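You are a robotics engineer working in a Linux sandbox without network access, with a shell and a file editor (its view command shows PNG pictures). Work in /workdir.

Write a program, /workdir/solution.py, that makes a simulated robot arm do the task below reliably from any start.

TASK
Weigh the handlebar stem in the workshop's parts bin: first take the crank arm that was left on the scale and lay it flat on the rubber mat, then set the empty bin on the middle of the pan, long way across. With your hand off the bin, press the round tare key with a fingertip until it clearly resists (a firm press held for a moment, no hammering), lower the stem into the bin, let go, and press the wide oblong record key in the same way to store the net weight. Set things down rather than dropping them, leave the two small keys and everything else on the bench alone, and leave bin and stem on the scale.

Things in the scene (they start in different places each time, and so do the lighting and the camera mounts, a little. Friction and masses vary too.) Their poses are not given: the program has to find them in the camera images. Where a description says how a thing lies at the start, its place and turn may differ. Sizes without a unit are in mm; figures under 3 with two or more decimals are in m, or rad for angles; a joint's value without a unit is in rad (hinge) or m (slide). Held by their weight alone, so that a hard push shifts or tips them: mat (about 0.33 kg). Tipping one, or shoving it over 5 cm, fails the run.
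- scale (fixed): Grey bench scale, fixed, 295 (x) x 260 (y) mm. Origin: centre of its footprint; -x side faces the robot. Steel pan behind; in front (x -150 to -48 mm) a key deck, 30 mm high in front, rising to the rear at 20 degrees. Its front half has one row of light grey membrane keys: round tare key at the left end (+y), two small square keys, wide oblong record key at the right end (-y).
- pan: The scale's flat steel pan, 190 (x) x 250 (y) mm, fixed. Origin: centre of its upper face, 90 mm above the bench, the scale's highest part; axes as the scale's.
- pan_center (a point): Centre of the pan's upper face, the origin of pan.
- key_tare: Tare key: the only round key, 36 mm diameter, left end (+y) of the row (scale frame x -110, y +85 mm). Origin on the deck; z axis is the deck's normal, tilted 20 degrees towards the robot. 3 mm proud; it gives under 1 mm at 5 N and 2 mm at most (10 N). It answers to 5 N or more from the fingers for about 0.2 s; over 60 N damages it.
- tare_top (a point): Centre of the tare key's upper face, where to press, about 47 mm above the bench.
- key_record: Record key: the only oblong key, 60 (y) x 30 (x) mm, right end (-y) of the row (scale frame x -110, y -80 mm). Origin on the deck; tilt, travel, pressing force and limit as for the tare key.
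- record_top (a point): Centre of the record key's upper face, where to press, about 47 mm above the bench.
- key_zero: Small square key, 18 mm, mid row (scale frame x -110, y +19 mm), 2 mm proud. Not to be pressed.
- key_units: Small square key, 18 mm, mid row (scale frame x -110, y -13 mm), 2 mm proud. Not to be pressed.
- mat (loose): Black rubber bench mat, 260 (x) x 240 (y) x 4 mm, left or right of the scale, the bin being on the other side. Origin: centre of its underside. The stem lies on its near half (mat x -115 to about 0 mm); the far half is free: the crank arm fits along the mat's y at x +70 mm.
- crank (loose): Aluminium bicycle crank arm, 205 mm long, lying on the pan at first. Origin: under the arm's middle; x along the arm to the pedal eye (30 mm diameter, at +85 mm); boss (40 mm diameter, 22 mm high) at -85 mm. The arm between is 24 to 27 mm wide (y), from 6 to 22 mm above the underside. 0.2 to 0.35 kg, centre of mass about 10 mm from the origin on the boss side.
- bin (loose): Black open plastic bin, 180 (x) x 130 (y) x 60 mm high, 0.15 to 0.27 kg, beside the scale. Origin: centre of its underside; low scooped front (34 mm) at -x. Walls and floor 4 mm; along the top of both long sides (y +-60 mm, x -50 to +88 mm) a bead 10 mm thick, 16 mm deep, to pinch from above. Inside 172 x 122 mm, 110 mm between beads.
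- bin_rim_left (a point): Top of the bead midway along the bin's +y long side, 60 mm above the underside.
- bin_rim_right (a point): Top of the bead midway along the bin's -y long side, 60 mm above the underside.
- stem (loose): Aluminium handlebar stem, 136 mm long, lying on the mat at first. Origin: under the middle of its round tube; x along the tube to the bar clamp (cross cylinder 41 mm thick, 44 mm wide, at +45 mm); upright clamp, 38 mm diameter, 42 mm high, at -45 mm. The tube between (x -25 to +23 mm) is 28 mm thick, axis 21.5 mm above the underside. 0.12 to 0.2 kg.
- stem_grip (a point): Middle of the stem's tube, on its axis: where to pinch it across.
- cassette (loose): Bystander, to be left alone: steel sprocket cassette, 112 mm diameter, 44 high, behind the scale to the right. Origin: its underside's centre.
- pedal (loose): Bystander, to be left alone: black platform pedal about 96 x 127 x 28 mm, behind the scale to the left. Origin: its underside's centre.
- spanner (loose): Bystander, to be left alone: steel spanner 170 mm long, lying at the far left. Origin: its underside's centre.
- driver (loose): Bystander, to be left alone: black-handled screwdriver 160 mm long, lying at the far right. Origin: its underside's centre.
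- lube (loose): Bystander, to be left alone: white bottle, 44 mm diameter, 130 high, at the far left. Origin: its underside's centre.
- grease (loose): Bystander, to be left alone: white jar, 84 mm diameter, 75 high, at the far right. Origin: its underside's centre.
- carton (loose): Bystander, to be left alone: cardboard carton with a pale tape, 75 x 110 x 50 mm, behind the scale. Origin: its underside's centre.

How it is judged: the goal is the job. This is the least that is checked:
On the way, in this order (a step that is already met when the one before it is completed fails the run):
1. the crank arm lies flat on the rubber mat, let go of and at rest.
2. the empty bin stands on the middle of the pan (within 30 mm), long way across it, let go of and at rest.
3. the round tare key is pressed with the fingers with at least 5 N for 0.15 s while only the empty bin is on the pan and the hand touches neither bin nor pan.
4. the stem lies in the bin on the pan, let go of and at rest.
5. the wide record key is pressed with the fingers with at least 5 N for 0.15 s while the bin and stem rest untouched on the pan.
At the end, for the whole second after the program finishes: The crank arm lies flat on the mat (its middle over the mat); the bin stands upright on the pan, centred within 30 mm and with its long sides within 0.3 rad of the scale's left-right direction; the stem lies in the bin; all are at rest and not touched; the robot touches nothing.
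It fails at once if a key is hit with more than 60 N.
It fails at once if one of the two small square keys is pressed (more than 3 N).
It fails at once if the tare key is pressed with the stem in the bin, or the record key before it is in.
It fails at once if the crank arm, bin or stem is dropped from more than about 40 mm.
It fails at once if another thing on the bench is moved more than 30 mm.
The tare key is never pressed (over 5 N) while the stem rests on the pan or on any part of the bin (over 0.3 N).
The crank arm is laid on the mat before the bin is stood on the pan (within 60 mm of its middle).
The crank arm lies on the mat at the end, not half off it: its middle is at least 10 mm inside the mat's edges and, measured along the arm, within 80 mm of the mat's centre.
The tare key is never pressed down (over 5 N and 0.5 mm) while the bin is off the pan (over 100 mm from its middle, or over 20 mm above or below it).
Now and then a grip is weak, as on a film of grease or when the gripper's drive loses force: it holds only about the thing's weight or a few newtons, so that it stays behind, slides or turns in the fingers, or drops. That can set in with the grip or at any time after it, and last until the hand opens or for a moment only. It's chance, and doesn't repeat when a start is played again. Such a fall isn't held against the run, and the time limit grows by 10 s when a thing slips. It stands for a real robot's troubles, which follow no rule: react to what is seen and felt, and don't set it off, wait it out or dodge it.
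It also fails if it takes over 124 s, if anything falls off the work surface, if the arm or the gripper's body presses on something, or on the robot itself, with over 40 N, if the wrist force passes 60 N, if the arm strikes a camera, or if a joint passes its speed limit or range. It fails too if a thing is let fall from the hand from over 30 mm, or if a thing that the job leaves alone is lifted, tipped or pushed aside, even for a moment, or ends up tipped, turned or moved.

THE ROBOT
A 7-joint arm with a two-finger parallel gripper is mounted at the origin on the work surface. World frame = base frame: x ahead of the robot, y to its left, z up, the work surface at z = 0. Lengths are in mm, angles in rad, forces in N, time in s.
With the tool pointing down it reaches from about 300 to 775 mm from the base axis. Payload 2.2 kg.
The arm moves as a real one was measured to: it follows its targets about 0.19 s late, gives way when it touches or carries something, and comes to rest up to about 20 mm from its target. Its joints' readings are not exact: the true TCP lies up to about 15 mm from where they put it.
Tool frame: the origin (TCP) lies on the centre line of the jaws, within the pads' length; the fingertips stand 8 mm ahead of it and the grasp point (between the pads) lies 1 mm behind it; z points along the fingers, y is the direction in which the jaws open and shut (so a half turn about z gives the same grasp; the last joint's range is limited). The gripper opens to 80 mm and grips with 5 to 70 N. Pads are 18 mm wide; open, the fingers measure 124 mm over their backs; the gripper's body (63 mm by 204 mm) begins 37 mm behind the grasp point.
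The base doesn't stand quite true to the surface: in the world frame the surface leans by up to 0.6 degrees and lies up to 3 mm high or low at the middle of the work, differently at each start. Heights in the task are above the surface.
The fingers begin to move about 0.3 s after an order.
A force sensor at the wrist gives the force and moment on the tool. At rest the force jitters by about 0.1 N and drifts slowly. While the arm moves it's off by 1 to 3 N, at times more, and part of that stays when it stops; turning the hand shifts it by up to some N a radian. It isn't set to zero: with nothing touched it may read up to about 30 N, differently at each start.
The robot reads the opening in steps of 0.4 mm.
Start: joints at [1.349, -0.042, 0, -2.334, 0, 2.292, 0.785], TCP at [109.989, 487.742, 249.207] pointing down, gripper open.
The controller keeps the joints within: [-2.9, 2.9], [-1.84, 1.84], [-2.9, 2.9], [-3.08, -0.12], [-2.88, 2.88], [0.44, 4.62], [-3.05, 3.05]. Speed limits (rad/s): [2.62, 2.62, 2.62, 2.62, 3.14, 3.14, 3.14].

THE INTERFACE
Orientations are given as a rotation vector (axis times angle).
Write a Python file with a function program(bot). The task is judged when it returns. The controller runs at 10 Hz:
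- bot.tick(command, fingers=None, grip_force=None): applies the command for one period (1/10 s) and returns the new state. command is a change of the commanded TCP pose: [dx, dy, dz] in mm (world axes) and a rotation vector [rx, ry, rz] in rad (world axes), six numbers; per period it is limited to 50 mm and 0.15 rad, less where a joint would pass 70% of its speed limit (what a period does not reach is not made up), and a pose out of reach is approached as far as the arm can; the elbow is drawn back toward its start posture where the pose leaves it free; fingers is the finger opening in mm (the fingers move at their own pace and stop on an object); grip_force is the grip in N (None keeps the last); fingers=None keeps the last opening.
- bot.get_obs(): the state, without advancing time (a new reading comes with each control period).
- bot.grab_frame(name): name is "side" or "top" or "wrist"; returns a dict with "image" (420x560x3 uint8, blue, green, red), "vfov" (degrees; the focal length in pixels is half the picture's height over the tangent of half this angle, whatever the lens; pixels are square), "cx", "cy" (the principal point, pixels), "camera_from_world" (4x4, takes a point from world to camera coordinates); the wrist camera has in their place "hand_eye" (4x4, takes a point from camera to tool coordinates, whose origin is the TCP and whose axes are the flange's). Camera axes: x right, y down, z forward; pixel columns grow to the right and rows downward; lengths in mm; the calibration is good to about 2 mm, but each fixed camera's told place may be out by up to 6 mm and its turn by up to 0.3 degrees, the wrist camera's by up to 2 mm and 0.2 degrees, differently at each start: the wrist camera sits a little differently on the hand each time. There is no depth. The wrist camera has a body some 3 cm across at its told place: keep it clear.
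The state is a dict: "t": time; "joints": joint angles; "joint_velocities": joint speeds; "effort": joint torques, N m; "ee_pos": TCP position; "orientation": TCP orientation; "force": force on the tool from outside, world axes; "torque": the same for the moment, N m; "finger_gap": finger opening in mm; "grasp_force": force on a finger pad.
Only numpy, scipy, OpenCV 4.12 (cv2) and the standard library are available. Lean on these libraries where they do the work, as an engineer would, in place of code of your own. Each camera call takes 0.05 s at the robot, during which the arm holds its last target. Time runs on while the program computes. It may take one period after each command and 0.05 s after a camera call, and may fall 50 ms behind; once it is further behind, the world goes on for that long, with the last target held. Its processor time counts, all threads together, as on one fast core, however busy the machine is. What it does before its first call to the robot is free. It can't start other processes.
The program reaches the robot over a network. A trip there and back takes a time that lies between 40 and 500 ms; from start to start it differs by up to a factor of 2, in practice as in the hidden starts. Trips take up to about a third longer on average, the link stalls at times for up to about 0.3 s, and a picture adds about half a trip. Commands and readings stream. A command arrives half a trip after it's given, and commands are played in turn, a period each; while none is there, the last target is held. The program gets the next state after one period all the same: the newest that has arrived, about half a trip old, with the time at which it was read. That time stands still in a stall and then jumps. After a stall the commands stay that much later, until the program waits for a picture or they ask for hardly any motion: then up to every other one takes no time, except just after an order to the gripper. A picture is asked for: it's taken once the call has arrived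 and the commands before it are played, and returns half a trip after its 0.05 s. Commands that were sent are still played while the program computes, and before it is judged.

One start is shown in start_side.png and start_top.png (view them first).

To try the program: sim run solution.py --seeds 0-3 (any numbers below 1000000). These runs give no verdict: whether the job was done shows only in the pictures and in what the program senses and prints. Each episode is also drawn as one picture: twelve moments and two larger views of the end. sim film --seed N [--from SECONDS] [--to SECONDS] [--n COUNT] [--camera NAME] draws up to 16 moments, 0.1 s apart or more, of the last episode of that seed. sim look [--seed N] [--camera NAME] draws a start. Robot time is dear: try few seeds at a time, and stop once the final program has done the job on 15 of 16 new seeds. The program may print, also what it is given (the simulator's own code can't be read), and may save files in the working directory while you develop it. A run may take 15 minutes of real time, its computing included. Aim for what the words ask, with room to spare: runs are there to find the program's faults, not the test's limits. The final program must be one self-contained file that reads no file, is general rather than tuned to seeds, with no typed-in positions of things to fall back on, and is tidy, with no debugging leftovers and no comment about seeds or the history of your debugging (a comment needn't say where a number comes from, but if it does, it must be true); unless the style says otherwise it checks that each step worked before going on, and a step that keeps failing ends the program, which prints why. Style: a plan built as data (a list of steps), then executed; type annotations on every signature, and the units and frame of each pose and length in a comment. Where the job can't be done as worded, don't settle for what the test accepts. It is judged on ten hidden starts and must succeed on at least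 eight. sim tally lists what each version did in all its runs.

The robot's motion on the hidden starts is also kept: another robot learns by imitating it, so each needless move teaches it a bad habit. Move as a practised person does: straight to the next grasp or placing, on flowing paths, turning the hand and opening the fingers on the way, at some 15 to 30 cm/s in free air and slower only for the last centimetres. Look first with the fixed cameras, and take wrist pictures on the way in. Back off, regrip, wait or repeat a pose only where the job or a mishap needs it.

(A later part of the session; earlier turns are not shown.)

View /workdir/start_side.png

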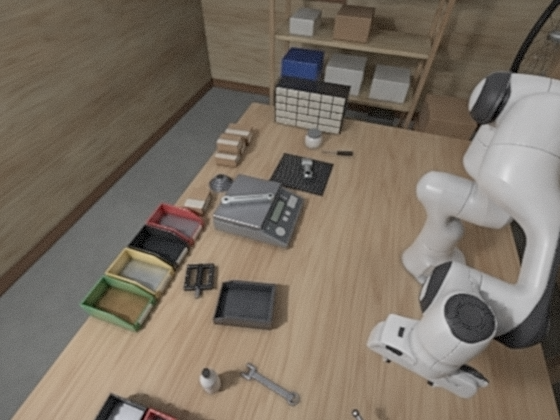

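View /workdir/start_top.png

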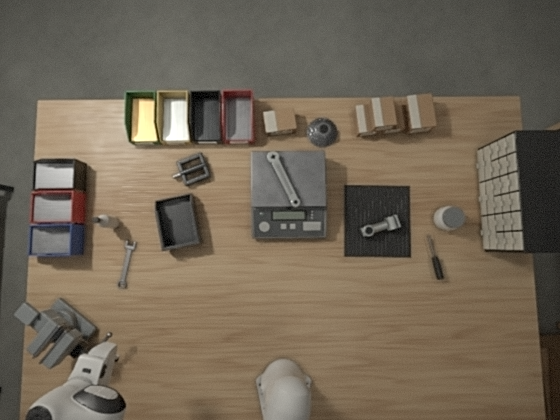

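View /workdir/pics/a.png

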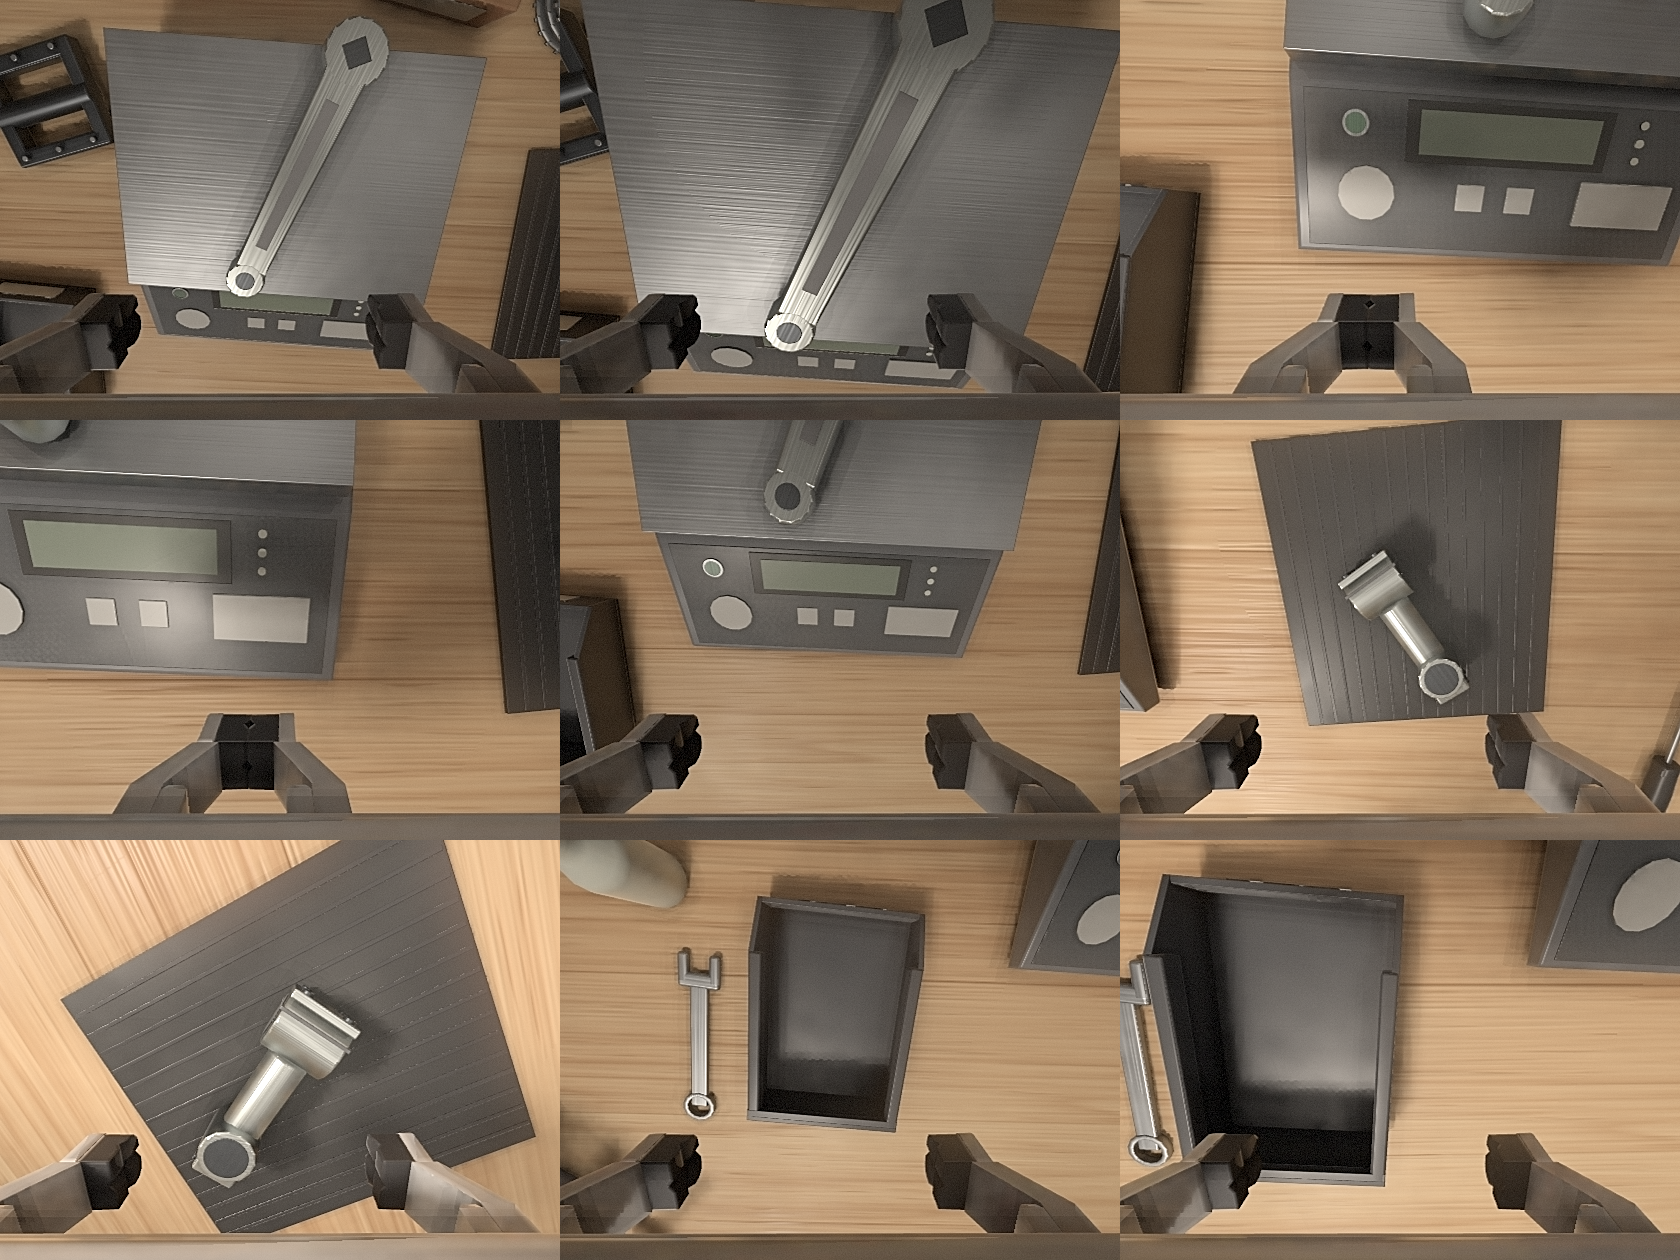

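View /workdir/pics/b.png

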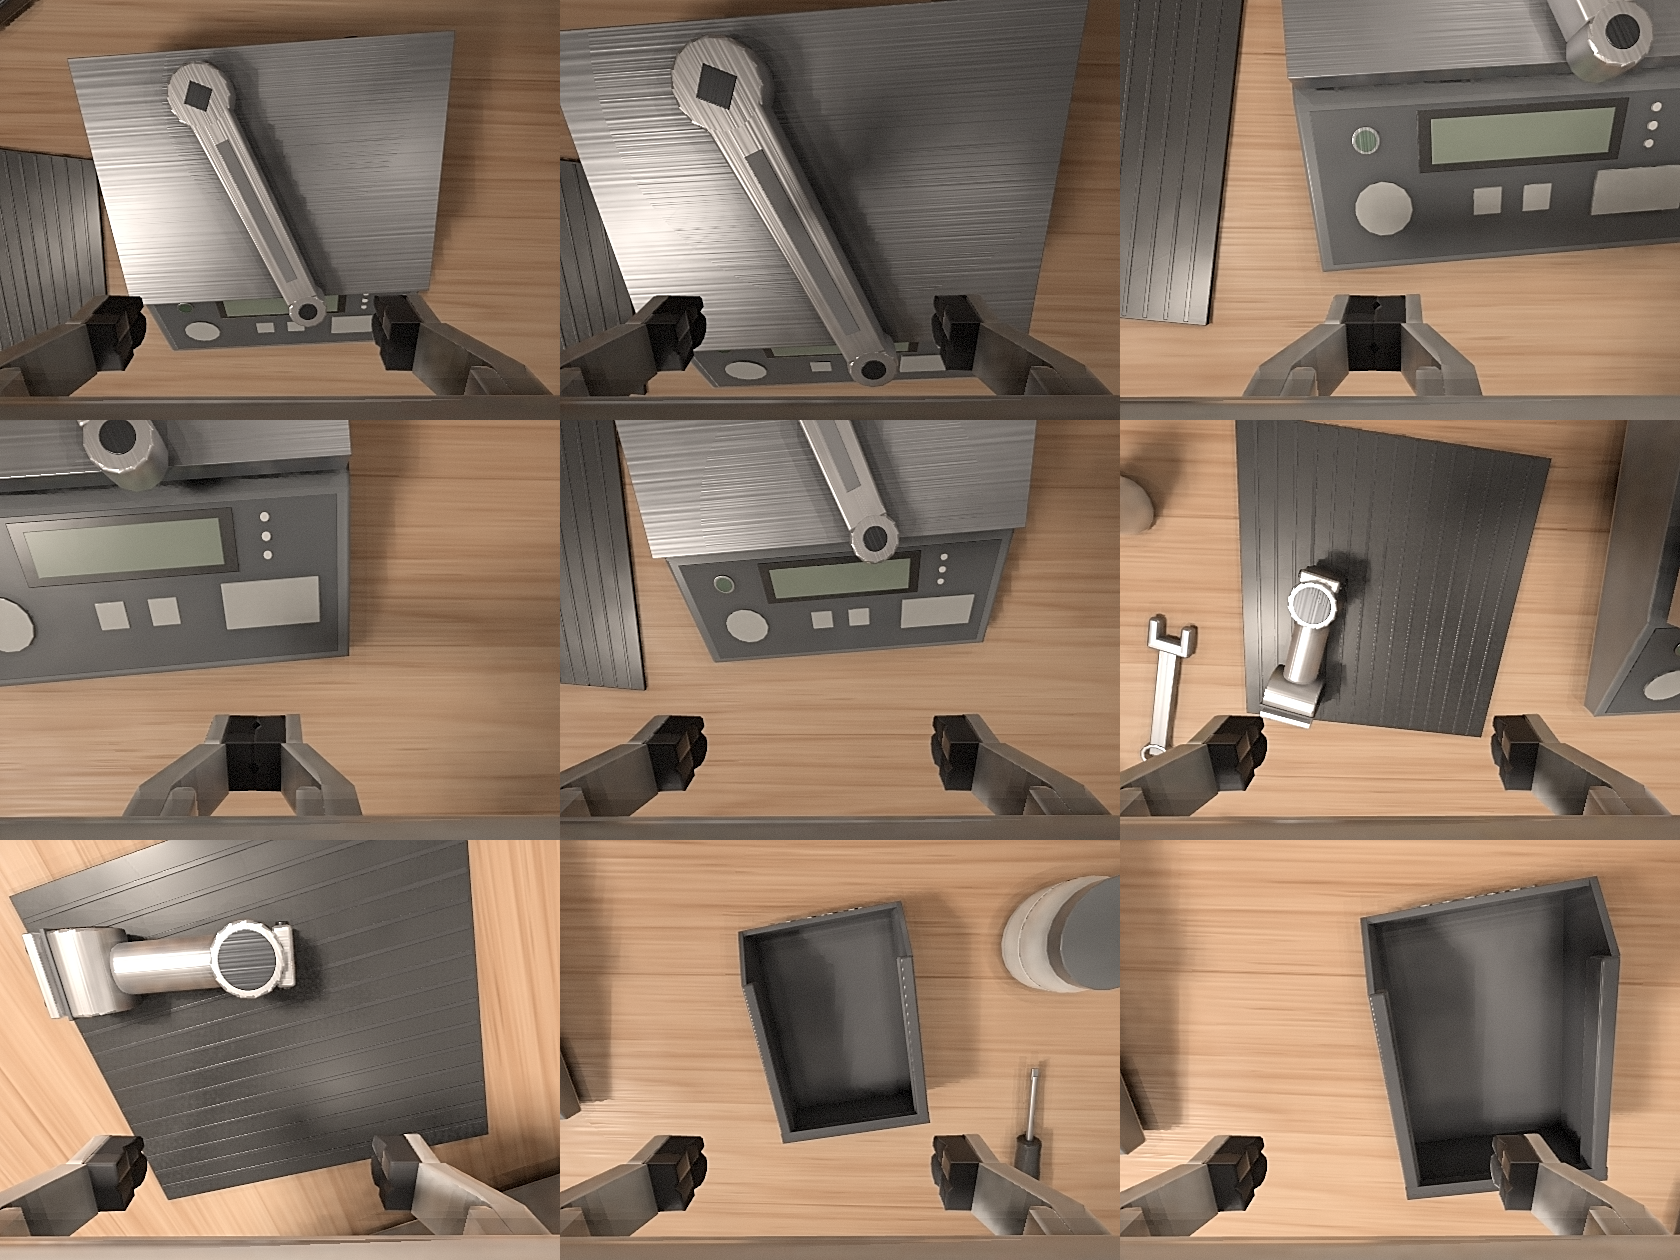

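```bash
cd /workdir; cat > lens.py <<'E'
import pickle,cv2,numpy as np
from scipy.ndimage import map_coordinates as mc
def trace(g,a,b,L=5):
    a=np.array(a,float);b=np.array(b,float);t=(b-a)/np.linalg.norm(b-a);n=np.array([-t[1],t[0]])
    P=np.linspace(a,b,60);s=np.arange(-L,L+.01,.1);Q=P[:,None]+s[None,:,None]*n
    v=mc(cv2.GaussianBlur(g,(0,0),1),[Q[...,1],Q[...,0]],order=3);d=np.abs(np.gradient(v,axis=1))
    return P+s[d.argmax(1)][:,None]*n
def best(f,lines):
    F=210/np.tan(np.radians(f['vfov'])/2);K=np.array([[F,0,f['cx']],[0,F,f['cy']],[0,0,1]]);out=[]
    ks=np.arange(-.2,.2,.005)
    for k in ks:
        e=[]
        for P in lines:
            U=cv2.undistortPoints(P[:,None],K,np.array([k,0,0,0]),P=K)[:,0].astype('f4')
            vx,vy,x,y=cv2.fitLine(U,cv2.DIST_HUBER,.3,.01,.01).ravel();e+=list(np.minimum(abs((U[:,0]-x)*vy-(U[:,1]-y)*vx),1))
        out.append(np.mean(e))
    return round(ks[np.argmin(out)],3),round(min(out),3),round(out[40],3)
def longlines(g,minlen):
    e=cv2.Canny(cv2.GaussianBlur(np.clip(g,0,255).astype('u1'),(0,0),1.2),25,60);e=cv2.dilate(e,np.ones((3,3)))
    L=cv2.HoughLinesP(e,1,np.pi/720,minlen,minLineLength=minlen,maxLineGap=3)
    return [] if L is None else [trace(g,l[:2],l[2:],4)[3:-3] for l in L[:,0] if min(l[1],l[3])<380]
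ch=lambda f:f['image'].astype('f4')@np.array([-1,0,1.5],'f4')
for i in range(6):
    d=pickle.load(open(f'data/start{i}.pkl','rb'));f=d['top'];g=ch(f)
    col=lambda u:40+np.argmax(g[40:,u-2:u+3].mean(1)>85)
    P=trace(g,(50,col(50)),(500,col(500)),6)
    print('top',best(f,[P]),end=' ');f=d['side'];L=longlines(ch(f),150);print('side',len(L),best(f,L))
for n in ('p117','p40'):
    top,side,log,pics=pickle.load(open(f'data/{n}.pkl','rb'))
    L=[l for f,_,_ in pics[1::2] for l in longlines(ch(f),200)];print(len(L),best(pics[0][0],L))
E
python3 lens.py
```

```text
top (np.float64(-0.005), np.float32(0.411), np.float32(0.415)) side 6 (np.float64(-0.01), np.float32(0.247), np.float32(0.252))
top (np.float64(-0.005), np.float32(0.374), np.float32(0.379)) side 9 (np.float64(0.0), np.float32(0.195), np.float32(0.195))
top (np.float64(0.0), np.float32(0.383), np.float32(0.383)) side 3 (np.float64(-0.005), np.float32(0.275), np.float32(0.275))
top (np.float64(0.0), np.float32(0.377), np.float32(0.377)) side 5 (np.float64(0.0), np.float32(0.315), np.float32(0.315))
top (np.float64(0.0), np.float32(0.411), np.float32(0.411)) side 6 (np.float64(-0.005), np.float32(0.165), np.float32(0.166))
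top (np.float64(0.0), np.float32(0.316), np.float32(0.316)) side 4 (np.float64(0.0), np.float32(0.29), np.float32(0.29))
74 (np.float64(0.0), np.float32(0.174), np.float32(0.174))
68 (np.float64(0.0), np.float32(0.22), np.float32(0.22))
```

```bash
cd /workdir; cat > part1.py <<'E'
"""Weigh a handlebar stem in a parts bin on a bench scale.

Units throughout: mm, rad, N, s. Unless a comment names another frame, a position or a
yaw is in the world (robot base) frame. A thing's pose is the array [x, y, z, yaw] of its
origin. The top camera and the arm's joint readings disagree about the world frame by
about a centimetre, so a pose is either "as seen" (by the top camera) or "as reached" (in
the arm's readings, which is what the wrist camera measures).
"""
from __future__ import annotations

from dataclasses import dataclass, field
from typing import Any, Callable, Sequence

import cv2
import numpy as np
from scipy.ndimage import gaussian_filter1d
from scipy.spatial.transform import Rotation

Array = np.ndarray
UP = np.array([0.0, 0.0, 1.0])  # unit vector, world frame


class StepFailed(Exception):
    """A step did not work; the message says why."""


# ---------------------------------------------------------------- geometry

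def wrap(angle: Any, period: float = 2 * np.pi) -> Any:
    """The angle (rad) brought within half a period of zero."""
    return (angle + period / 2) % period - period / 2


def turn(yaw: float) -> Array:
    """Rotation matrix for a turn (rad) about the vertical."""
    c, s = np.cos(yaw), np.sin(yaw)
    return np.array([[c, -s, 0], [s, c, 0], [0, 0, 1]])


def to_world(pose: Array, points: Any) -> Array:
    """Points (mm) taken from the frame of the thing at `pose` to the world frame."""
    return np.asarray(points, float) @ turn(pose[3]).T + pose[:3]


def to_local(pose: Array, points: Any) -> Array:
    """Points (mm) taken from the world frame to the frame of the thing at `pose`."""
    return (np.asarray(points, float) - pose[:3]) @ turn(pose[3])


def box(xs: Sequence[float], ys: Sequence[float], zs: Sequence[float]) -> Array:
    """Every combination of the coordinates (mm, any one frame), as points."""
    return np.stack(np.meshgrid(xs, ys, zs, indexing="ij"), -1).reshape(-1, 3).astype(float)


def discs(radius: float, axis: int, *centres: Sequence[float]) -> Array:
    """Points on circles square to a coordinate axis (mm, any one frame)."""
    a = np.linspace(0, 2 * np.pi, 24, endpoint=False)
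    ring = np.roll(np.c_[0 * a, np.cos(a), np.sin(a)], axis, axis=1) * radius
    return np.vstack([ring + centre for centre in centres])


# ---------------------------------------------------------------- the things

DECK_TILT = np.radians(20)  # rad, the key deck's slope
DECK_AXES = Rotation.from_euler("y", -DECK_TILT).as_matrix()  # deck axes in the scale frame
KEY_ROW = np.array([-110.0, 0.0, 44.5])  # mm, scale frame: origin of the deck frame
PAN_CENTRE = np.array([50.0, 0.0, 90.0])  # mm, scale frame


def on_deck(points: Any) -> Array:
    """Points (mm) taken from the deck frame to the scale frame."""
    return np.asarray(points, float) @ DECK_AXES.T + KEY_ROW


@dataclass(frozen=True, eq=False)
class Shape:
    """How a thing looks. Each part is the convex hull of points in mm, in the thing's frame."""
    name: str
    tone: tuple[float, float, float]  # blue, green, red weights in which it is brighter than its surroundings
    level: float  # mm above its origin: the height of most of its outline
    solids: Sequence[Array]  # together they make its silhouette
    light_marks: Sequence[Array] = ()
    dark_marks: Sequence[Array] = ()


GREY_ON_WOOD = (1.0, 0.2, -0.7)
METAL = (1.0, 0.3, -0.5)
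BLACK = (0.4, -0.2, -1.0)

SCALE = Shape(
    "scale", GREY_ON_WOOD, 60,
    solids=[box([-95, 95], [-125, 125], [0]) + PAN_CENTRE,
            np.vstack([box([-150], [-130, 130], [8, 30]), box([-48], [-130, 130], [8, 67])])],
    light_marks=[on_deck(discs(18, 2, (0, 85, 3))), on_deck(box([-15, 15], [-110, -50], [3])),
                 on_deck(box([-9, 9], [10, 28], [2])), on_deck(box([-9, 9], [-22, -4], [2]))])
MAT = Shape("mat", BLACK, 4, solids=[box([-130, 130], [-120, 120], [0, 4])])
BIN = Shape(
    "bin", BLACK, 45,
    solids=[np.vstack([box([-90, 90], [-65, 65], [0, 34]), box([-50, 90], [-65, 65], [60])])])
CRANK = Shape(
    "crank arm", METAL, 22,
    solids=[discs(20, 2, (-85, 0, 12), (-85, 0, 22)), discs(15, 2, (85, 0, 12), (85, 0, 22)),
            np.vstack([box([-85], [-14, 14], [12, 20]), box([85], [-11.5, 11.5], [12, 20])])],
    dark_marks=[discs(8, 2, (-85, 0, 22)), discs(7, 2, (85, 0, 22))])
STEM = Shape(
    "stem", METAL, 30,
    solids=[discs(19, 2, (-45, 0, 20), (-45, 0, 42)), discs(14, 0, (-45, 0, 21.5), (45, 0, 21.5)),
            discs(20.5, 1, (45, -22, 21.5), (45, 22, 21.5))],
    dark_marks=[discs(14.3, 2, (-45, 0, 42))])


# ---------------------------------------------------------------- vision

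EDGE_CONTRAST = 3.0  # grey levels per pixel at which an edge counts as clearly seen


class View:
    """A picture with its projection, in which the outlines of known shapes are found."""

    def __init__(self, frame: dict[str, Any], camera_from_world: Array) -> None:
        self.image = frame["image"].astype(np.float32)
        focal = self.image.shape[0] / 2 / np.tan(np.radians(frame["vfov"]) / 2)  # pixels
        lens = np.array([[focal, 0, frame["cx"]], [0, focal, frame["cy"]], [0, 0, 1]])
        self.projection = lens @ camera_from_world[:3]  # world mm to pixels

    def project(self, pose: Array, points: Array) -> Array:
        """Pixels of points given in mm in the frame of the thing at `pose`."""
        p = to_world(pose, points) @ self.projection[:, :3].T + self.projection[:, 3]
        return p[:, :2] / p[:, 2:]

    def outline(self, shape: Shape, pose: Array, spacing: float) -> tuple[Array, Array]:
        """Points `spacing` mm apart on the visible edges, and their tangents (thing's frame).

        In the picture the brighter side of each edge is to the right of its tangent.
        """
        parts = [*shape.solids, *shape.light_marks, *shape.dark_marks]
        pixels = [self.project(pose, part).astype(np.float32) for part in parts]
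        hulls = [cv2.convexHull(p, returnPoints=False)[:, 0] for p in pixels]
        points, tangents = [], []
        for i, (part, hull) in enumerate(zip(parts, hulls)):
            loop = part[np.r_[hull, hull[0]]]
            sides = np.diff(loop, axis=0)
            lengths = np.linalg.norm(sides, axis=1)
            ends = np.cumsum(lengths)
            along = np.arange(spacing / 4, ends[-1], spacing if i < len(shape.solids) else spacing / 2)
            side = np.searchsorted(ends, along)
            tangent = sides[side] / lengths[side, None]
            point = loop[side + 1] - tangent * (ends[side] - along)[:, None]
            visible = np.ones(len(point), bool)
            if i < len(shape.solids):
                uv = self.project(pose, point)
                for j in set(range(len(shape.solids))) - {i}:
                    other = pixels[j][hulls[j]]
                    visible &= [cv2.pointPolygonTest(other, p, False) < 0 for p in uv.tolist()]
            dark = i >= len(parts) - len(shape.dark_marks)
            points.append(point[visible])
            tangents.append(tangent[visible] * (-1 if dark else 1))
        return np.vstack(points), np.vstack(tangents)

    def edges(self, pose: Array, points: Array, tangents: Array) -> tuple[Array, Array]:
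        """Pixels of outline points (mm, thing's frame) and unit normals to their bright side."""
        uv = self.project(pose, points)
        t = self.project(pose, points + tangents) - uv
        return uv, np.c_[-t[:, 1], t[:, 0]] / (np.linalg.norm(t, axis=1, keepdims=True) + 1e-9)

    def search(self, shape: Shape, centre: Array, reach: Sequence[float], yaws: Array,
               cell: float, count: int) -> list[Array]:
        """The `count` best distinct poses within `reach` (mm in x, y) of `centre` (mm).

        The picture is redrawn as a plan with pixels of `cell` mm, and the outline is slid
        over its edge directions at each of the yaws (rad).
        """
        size = max(np.linalg.norm(s[:, :2], axis=1).max() for s in shape.solids)  # mm
        pad = int((size + 40) / cell)
        nx, ny = (int(r / cell) for r in reach)
        corner = centre[:2] - cell * np.array([nx + pad, ny + pad])
        plan_to_image = self.projection @ np.array(
            [[cell, 0, corner[0]], [0, cell, corner[1]], [0, 0, centre[2] + shape.level], [0, 0, 1]])
        image_to_plan = np.linalg.inv(plan_to_image)
        cell_pixels = np.linalg.norm(np.diff(self.project(np.r_[centre, 0], box([0, cell], [0], [0])), axis=0))
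        tone = cv2.GaussianBlur(cv2.transform(self.image, np.array([shape.tone])), (0, 0), 0.5 * cell_pixels)
        plan = cv2.warpPerspective(tone, plan_to_image, (2 * (nx + pad) + 1, 2 * (ny + pad) + 1),
                                   flags=cv2.INTER_LINEAR | cv2.WARP_INVERSE_MAP, borderMode=cv2.BORDER_REPLICATE)
        gx, gy = cv2.Sobel(plan, -1, 1, 0, scale=1 / 8), cv2.Sobel(plan, -1, 0, 1, scale=1 / 8)
        strength = np.sqrt(gx ** 2 + gy ** 2 + EDGE_CONTRAST ** 2)
        directions = np.linspace(0, 2 * np.pi, 24, endpoint=False, dtype=np.float32)
        response = [(100 * np.maximum((gx * np.cos(a) + gy * np.sin(a)) / strength, 0) ** 2).astype(np.uint16)
                    for a in directions]
        found = []
        for yaw in yaws:
            pose = np.r_[centre, yaw]
            points, tangents = self.outline(shape, pose, size / 10)
            a, b = (cv2.perspectiveTransform(self.project(pose, p)[None], image_to_plan)[0]
                    for p in (points, points + tangents))
            normal = np.arctan2(a[:, 0] - b[:, 0], b[:, 1] - a[:, 1])  # the plan is the picture mirrored
            sectors = np.rint(normal / directions[1]).astype(int) % len(directions)
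            shifts = np.clip(np.rint(a).astype(int) - [nx, ny], 0, 2 * pad)
            total = np.zeros((2 * ny + 1, 2 * nx + 1), np.uint16)
            for k, (u, v) in zip(sectors.tolist(), shifts.tolist()):
                total += response[k][v:v + 2 * ny + 1, u:u + 2 * nx + 1]
            _, best, _, (u, v) = cv2.minMaxLoc(total)
            found.append((best / len(points), pose + [cell * (u - nx), cell * (v - ny), 0, 0]))
        poses: list[Array] = []
        for _, pose in sorted(found, key=lambda f: -f[0]):
            if all(abs(wrap(pose[3] - p[3])) > 0.4 or np.linalg.norm(pose[:2] - p[:2]) > 4 * cell for p in poses):
                poses.append(pose)
                if len(poses) == count:
                    break
        return poses

    def refine(self, shape: Shape, pose: Array, height_doubt: float,
               ranges: Sequence[float]) -> tuple[float, Array]:
        """Pull the outline onto the picture's edges; gives the share of it seen, and the pose.

        Edges are sought within each of the `ranges` (pixels) in turn. `height_doubt` (mm) is
        how uncertain the height of the given pose is.
        """
        tone = cv2.GaussianBlur(cv2.transform(self.image, np.array([shape.tone])), (0, 0), 0.8)
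        gradient = cv2.merge([cv2.Sobel(tone, -1, 1, 0, scale=1 / 8), cv2.Sobel(tone, -1, 0, 1, scale=1 / 8)])
        start, seen = pose, 0.0
        prior = np.diag(2 / np.array([50, 50, height_doubt, 1]))
        nudges = np.diag([1, 1, 1, 0.01])  # mm and rad
        for span in ranges:
            points, tangents = self.outline(shape, pose, 4.0)
            uv, normals = self.edges(pose, points, tangents)
            steps = np.linspace(-span, span, 25)
            probes = (uv[:, None] + steps[:, None] * normals[:, None]).astype(np.float32)
            g = cv2.remap(gradient, probes, None, cv2.INTER_LINEAR)
            rise = np.maximum(np.einsum("ijk,ik->ij", g, normals), 0)
            peaks = np.zeros_like(rise)
            peaks[:, 1:-1] = rise[:, 1:-1] * (rise[:, 1:-1] >= np.maximum(rise[:, :-2], rise[:, 2:]))
            pick = np.argmax(np.sqrt(peaks) * (1.5 - (steps / span) ** 2), axis=1)
            rows = np.arange(len(pick))
            clear = peaks[rows, pick] ** 2 / ((g[rows, pick] ** 2).sum(1) + EDGE_CONTRAST ** 2)
            crest = np.maximum(rise - 0.6 * rise[rows, pick, None], 0) * (abs(steps - steps[pick, None]) < 1.5)
            miss = crest @ steps / (crest.sum(1) + 1e-9)  # pixels
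            seen = float(np.mean(clear * (abs(miss) < 0.7 * span)))
            weight = np.sqrt(clear) / (1 + (2 * miss / span) ** 2)
            slopes = np.stack([((self.project(pose + d, points) - uv) * normals).sum(1) / d.sum()
                               for d in nudges], axis=1)
            pose = pose + np.linalg.lstsq(np.vstack([slopes * weight[:, None], prior]),
                                          np.r_[miss * weight, prior @ (start - pose)], rcond=None)[0]
        return seen, pose
E
cat > dbg.py <<'E'
import cv2,numpy as np
from scipy.spatial.transform import Rotation as R
def draw(v,items,z=2,crop=None,txt=''):
    im=cv2.resize(v.image.astype('u1'),None,fx=z,fy=z,interpolation=cv2.INTER_CUBIC)
    for sh,p in items:
        pts,t=v.outline(sh,p,6)
        for u in v.project(p,pts): cv2.circle(im,tuple(np.rint((u+.5)*z-.5).astype(int).tolist()),1,(0,255,0),-1)
    if crop: im=im[crop[0]*z:crop[1]*z,crop[2]*z:crop[3]*z].copy()
    cv2.putText(im,txt,(4,16),0,.55,(0,255,255),1)
    return im
def wv(S,f,o):
    T=np.eye(4);T[:3,:3]=R.from_rotvec(o['orientation']).as_matrix();T[:3,3]=o['ee_pos']
    return S.View(f,np.linalg.inv(T@f['hand_eye']))
def tile(ims,n,name):
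    ims=ims+[0*ims[0]]*(-len(ims)%n)
    cv2.imwrite(f'/workdir/pics/{name}.png',np.vstack([np.hstack(ims[i:i+n]) for i in range(0,len(ims),n)]))
E
cat > t1.py <<'E'
import pickle,time,part1 as S
from part1 import *
from dbg import *
cv2.setNumThreads(1)
np.set_printoptions(precision=2,suppress=True,linewidth=200)
def find(v,sh,c,reach,yaws,cell,n,hd=.1,rg=(3,2,2,1.5,1.5)):
    t=time.time()
    r=sorted([v.refine(sh,p,hd,rg) for p in v.search(sh,np.array(c,float),reach,yaws,cell,n)],key=lambda r:-r[0])
    print('  ',sh.name,r[0][1],[round(a[0],2) for a in r],'%.3f'%(time.time()-t));return r[0][1]
def survey(f):
    v=View(f,f['camera_from_world']);al=np.arange(-np.pi,np.pi,.1)
    sc=find(v,SCALE,[540,0,0],(240,400),np.arange(-.6,.61,.06),6,2)
    mat=find(v,MAT,[520,0,0],(240,600),np.arange(-1.57,1.57,.06),6,2)
    side=np.sign(mat[1]-sc[1])
    bn=find(v,BIN,[sc[0]-80,sc[1]-side*370,0],(170,200),al,5,3)
    cr=find(v,CRANK,to_world(sc,PAN_CENTRE),(70,90),np.arange(-np.pi,np.pi,.06),3,3)
    st=find(v,STEM,mat[:3]+4*UP,(130,130),al,3,3)
    return v,[(SCALE,sc),(MAT,mat),(BIN,bn),(CRANK,cr),(STEM,st)]
if __name__=='__main__':
    ims=[]
    for i in range(20):
        print(i);v,it=survey(pickle.load(open(f'data/start{i}.pkl','rb'))['top']);ims.append(draw(v,it,2,(140,300,110,470)))
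    tile(ims,3,'a')
E
python3 t1.py
```

View /workdir/pics/a.png

```text
0
   scale [613.9  117.61  -0.    -0.03] [0.69, 0.21] 0.047
   mat [ 568.79 -254.78   -0.      0.09] [0.97, 0.27] 0.036
   bin [425.17 405.6   -0.     3.06] [0.83, 0.8, 0.38] 0.038
   crank arm [673.32 108.54  90.     2.73] [0.91, 0.69, 0.4] 0.087
   stem [ 545.43 -254.12    4.      0.58] [0.56, 0.35, 0.34] 0.066
1
   scale [531.51  40.58   0.     0.08] [0.66, 0.2] 0.045
   mat [466.89 358.73   0.    -0.1 ] [0.97, 0.52] 0.033
   bin [ 490.25 -369.26    0.     -2.96] [0.9, 0.84, 0.53] 0.032
   crank arm [567.04  50.47  90.    -2.7 ] [0.96, 0.79, 0.48] 0.077
   stem [448.47 444.86   4.     2.24] [0.42, 0.41, 0.38] 0.059
2
   scale [592.56  47.6   -0.    -0.02] [0.7, 0.27] 0.042
   mat [ 533.78 -297.14   -0.      0.02] [0.97, 0.3] 0.029
   bin [391.2  444.19  -0.     2.87] [0.87, 0.63, 0.28] 0.029
   crank arm [644.72  55.24  90.     2.91] [0.92, 0.78, 0.41] 0.077
   stem [ 549.61 -307.11    4.      2.3 ] [0.8, 0.46, 0.46] 0.060
3
   scale [536.98 -66.81   0.    -0.02] [0.63, 0.16] 0.038
   mat [464.08 271.47   0.    -0.08] [0.97, 0.48] 0.029
   bin [ 425.41 -315.24   -0.      2.79] [0.69, 0.63, 0.39] 0.030
   crank arm [591.2  -70.76  90.    -2.69] [0.92, 0.76, 0.37] 0.078
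   stem [427.95 306.44   4.    -2.13] [0.57, 0.47, 0.4] 0.061
4
   scale [594.64  22.31  -0.    -0.02] [0.59, 0.2] 0.041
   mat [ 495.33 -342.86   -0.     -0.05] [0.97, 0.26] 0.027
   bin [422.98 370.22  -0.     2.78] [0.8, 0.62, 0.34] 0.028
   crank arm [657.46  32.3   90.     3.01] [0.94, 0.82, 0.41] 0.074
   stem [ 479.06 -319.19    4.      1.61] [0.57, 0.42, 0.38] 0.056
5
   scale [568.95 -76.59  -0.    -0.02] [0.68, 0.22] 0.037
   mat [536.24 241.46  -0.    -0.09] [0.97, 0.5] 0.027
   bin [ 413.72 -397.65    0.      2.88] [0.82, 0.78, 0.35] 0.028
   crank arm [629.29 -63.45  90.    -2.69] [0.96, 0.76, 0.42] 0.072
   stem [541.22 278.43   4.    -2.9 ] [0.71, 0.45, 0.36] 0.053
6
   scale [565.97   0.1   -0.    -0.11] [0.63, 0.19] 0.037
   mat [527.15 380.15   0.    -0.02] [0.93, 0.46] 0.028
   bin [ 451.65 -358.82   -0.      3.01] [0.91, 0.84, 0.3] 0.028
   crank arm [632.07   2.62  90.     2.58] [0.92, 0.77, 0.43] 0.072
   stem [462.64 396.58   4.    -2.98] [0.56, 0.41, 0.36] 0.058
7
   scale [581.17  24.08   0.    -0.06] [0.73, 0.11] 0.039
   mat [ 518.16 -294.22   -0.     -0.05] [0.97, 0.28] 0.029
   bin [483.38 299.91  -0.    -2.89] [0.89, 0.86, 0.26] 0.029
   crank arm [629.41  21.54  90.    -2.71] [0.95, 0.74, 0.49] 0.074
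   stem [ 570.65 -270.46    4.      1.92] [0.77, 0.5, 0.42] 0.057
8
   scale [580.58  25.12  -0.    -0.12] [0.67, 0.23] 0.037
   mat [ 537.84 -308.13   -0.      0.05] [0.95, 0.26] 0.027
   bin [477.15 395.78  -0.    -2.82] [0.76, 0.7, 0.43] 0.029
   crank arm [642.04  32.27  90.     2.84] [0.88, 0.79, 0.43] 0.074
   stem [ 483.94 -360.66    4.      2.26] [0.54, 0.43, 0.41] 0.055
9
   scale [ 537.91 -111.88    0.     -0.08] [0.67, 0.23] 0.036
   mat [475.87 278.83  -0.     0.06] [0.97, 0.48] 0.027
   bin [ 408.06 -387.55   -0.      3.03] [0.87, 0.59, 0.3] 0.028
   crank arm [ 579.6  -105.8    90.      2.82] [0.95, 0.78, 0.47] 0.073
   stem [489.73 308.69   4.    -1.47] [0.68, 0.44, 0.4] 0.058
10
   scale [583.86  16.48  -0.     0.02] [0.7, 0.25] 0.037
   mat [533.63 330.23  -0.    -0.07] [0.97, 0.5] 0.028
   bin [ 454.6  -354.9     0.     -2.86] [0.84, 0.78, 0.48] 0.029
   crank arm [642.24  26.86  90.     2.8 ] [0.94, 0.78, 0.42] 0.074
   stem [585.75 325.42   4.     1.24] [0.64, 0.5, 0.33] 0.058
11
   scale [539.08 -98.67  -0.     0.04] [0.66, 0.25] 0.040
   mat [461.06 260.24  -0.    -0.09] [0.96, 0.47] 0.027
   bin [ 564.46 -398.47   -0.     -0.28] [0.71, 0.66, 0.3] 0.029
   crank arm [ 582.98 -108.47   90.     -2.93] [0.87, 0.69, 0.43] 0.074
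   stem [472.18 261.82   4.    -2.54] [0.64, 0.42, 0.38] 0.057
12
   scale [552.69 -36.05  -0.    -0.1 ] [0.75, 0.25] 0.038
   mat [ 476.32 -356.65    0.     -0.07] [0.96, 0.26] 0.028
   bin [413.5  460.45  -0.     2.83] [0.9, 0.73, 0.41] 0.029
   crank arm [593.85 -42.24  90.     3.01] [0.94, 0.72, 0.43] 0.074
   stem [ 477.83 -331.25    4.      2.65] [0.54, 0.4, 0.34] 0.057
13
   scale [ 560.12 -131.44    0.     -0.1 ] [0.66, 0.19] 0.040
   mat [ 463.81 -446.79   -0.     -0.05] [0.94, 0.49] 0.030
   bin [445.52 435.22   0.    -0.42] [0.8, 0.74, 0.35] 0.029
   crank arm [ 608.7  -127.2    90.      3.06] [0.93, 0.82, 0.41] 0.075
   stem [ 395.74 -432.83    4.      2.8 ] [0.5, 0.44, 0.38] 0.055
14
   scale [544.52  44.63  -0.     0.04] [0.71, 0.28] 0.036
   mat [ 495.11 -324.27   -0.      0.08] [0.97, 0.29] 0.027
   bin [436.76 420.34  -0.    -2.97] [0.8, 0.78, 0.35] 0.028
   crank arm [601.99  43.82  90.     2.9 ] [0.9, 0.68, 0.36] 0.074
   stem [ 467.3  -402.      4.     -3.08] [0.53, 0.38, 0.32] 0.056
15
   scale [591.33   1.8   -0.     0.01] [0.76, 0.18] 0.038
   mat [526.56 343.8    0.    -0.09] [0.95, 0.48] 0.028
   bin [ 408.1  -361.86   -0.      3.02] [0.65, 0.54, 0.27] 0.027
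   crank arm [654.3  -12.38  90.     3.04] [0.87, 0.73, 0.4] 0.071
   stem [460.73 353.11   4.     2.91] [0.49, 0.41, 0.38] 0.056
16
   scale [ 597.97 -115.16    0.     -0.08] [0.66, 0.26] 0.037
   mat [ 536.03 -461.5     0.     -0.03] [0.93, 0.51] 0.026
   bin [421.36 333.59   0.    -2.87] [0.84, 0.84, 0.44] 0.027
   crank arm [ 654.62 -106.18   90.     -3.06] [0.94, 0.77, 0.42] 0.073
   stem [ 472.68 -426.5     4.      2.69] [0.5, 0.4, 0.39] 0.058
17
   scale [534.98 -18.32  -0.    -0.1 ] [0.61, 0.23] 0.037
   mat [516.74 339.15   0.    -0.03] [0.97, 0.49] 0.028
   bin [ 479.83 -335.09   -0.     -3.05] [0.88, 0.82, 0.56] 0.029
   crank arm [599.99 -15.4   90.     3.11] [0.95, 0.74, 0.46] 0.074
   stem [511.05 363.06   4.     3.11] [0.49, 0.42, 0.37] 0.056
18
   scale [567.74 -42.01  -0.     0.1 ] [0.73, 0.21] 0.037
   mat [ 552.26 -373.26   -0.     -0.09] [0.97, 0.51] 0.026
   bin [513.48 390.41  -0.    -3.08] [0.81, 0.69, 0.25] 0.027
   crank arm [628.37 -23.16  90.    -2.81] [0.91, 0.75, 0.37] 0.072
   stem [ 466.96 -384.85    4.      1.61] [0.7, 0.4, 0.37] 0.054
19
   scale [604.13 -55.7   -0.    -0.02] [0.66, 0.22] 0.034
   mat [ 524.41 -428.46    0.     -0.08] [0.95, 0.48] 0.027
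   bin [384.73 395.71  -0.    -3.1 ] [0.89, 0.84, 0.44] 0.030
   crank arm [656.14 -50.38  90.     3.05] [0.96, 0.78, 0.42] 0.072
   stem [ 478.55 -430.43    4.      2.23] [0.56, 0.52, 0.47] 0.058
```

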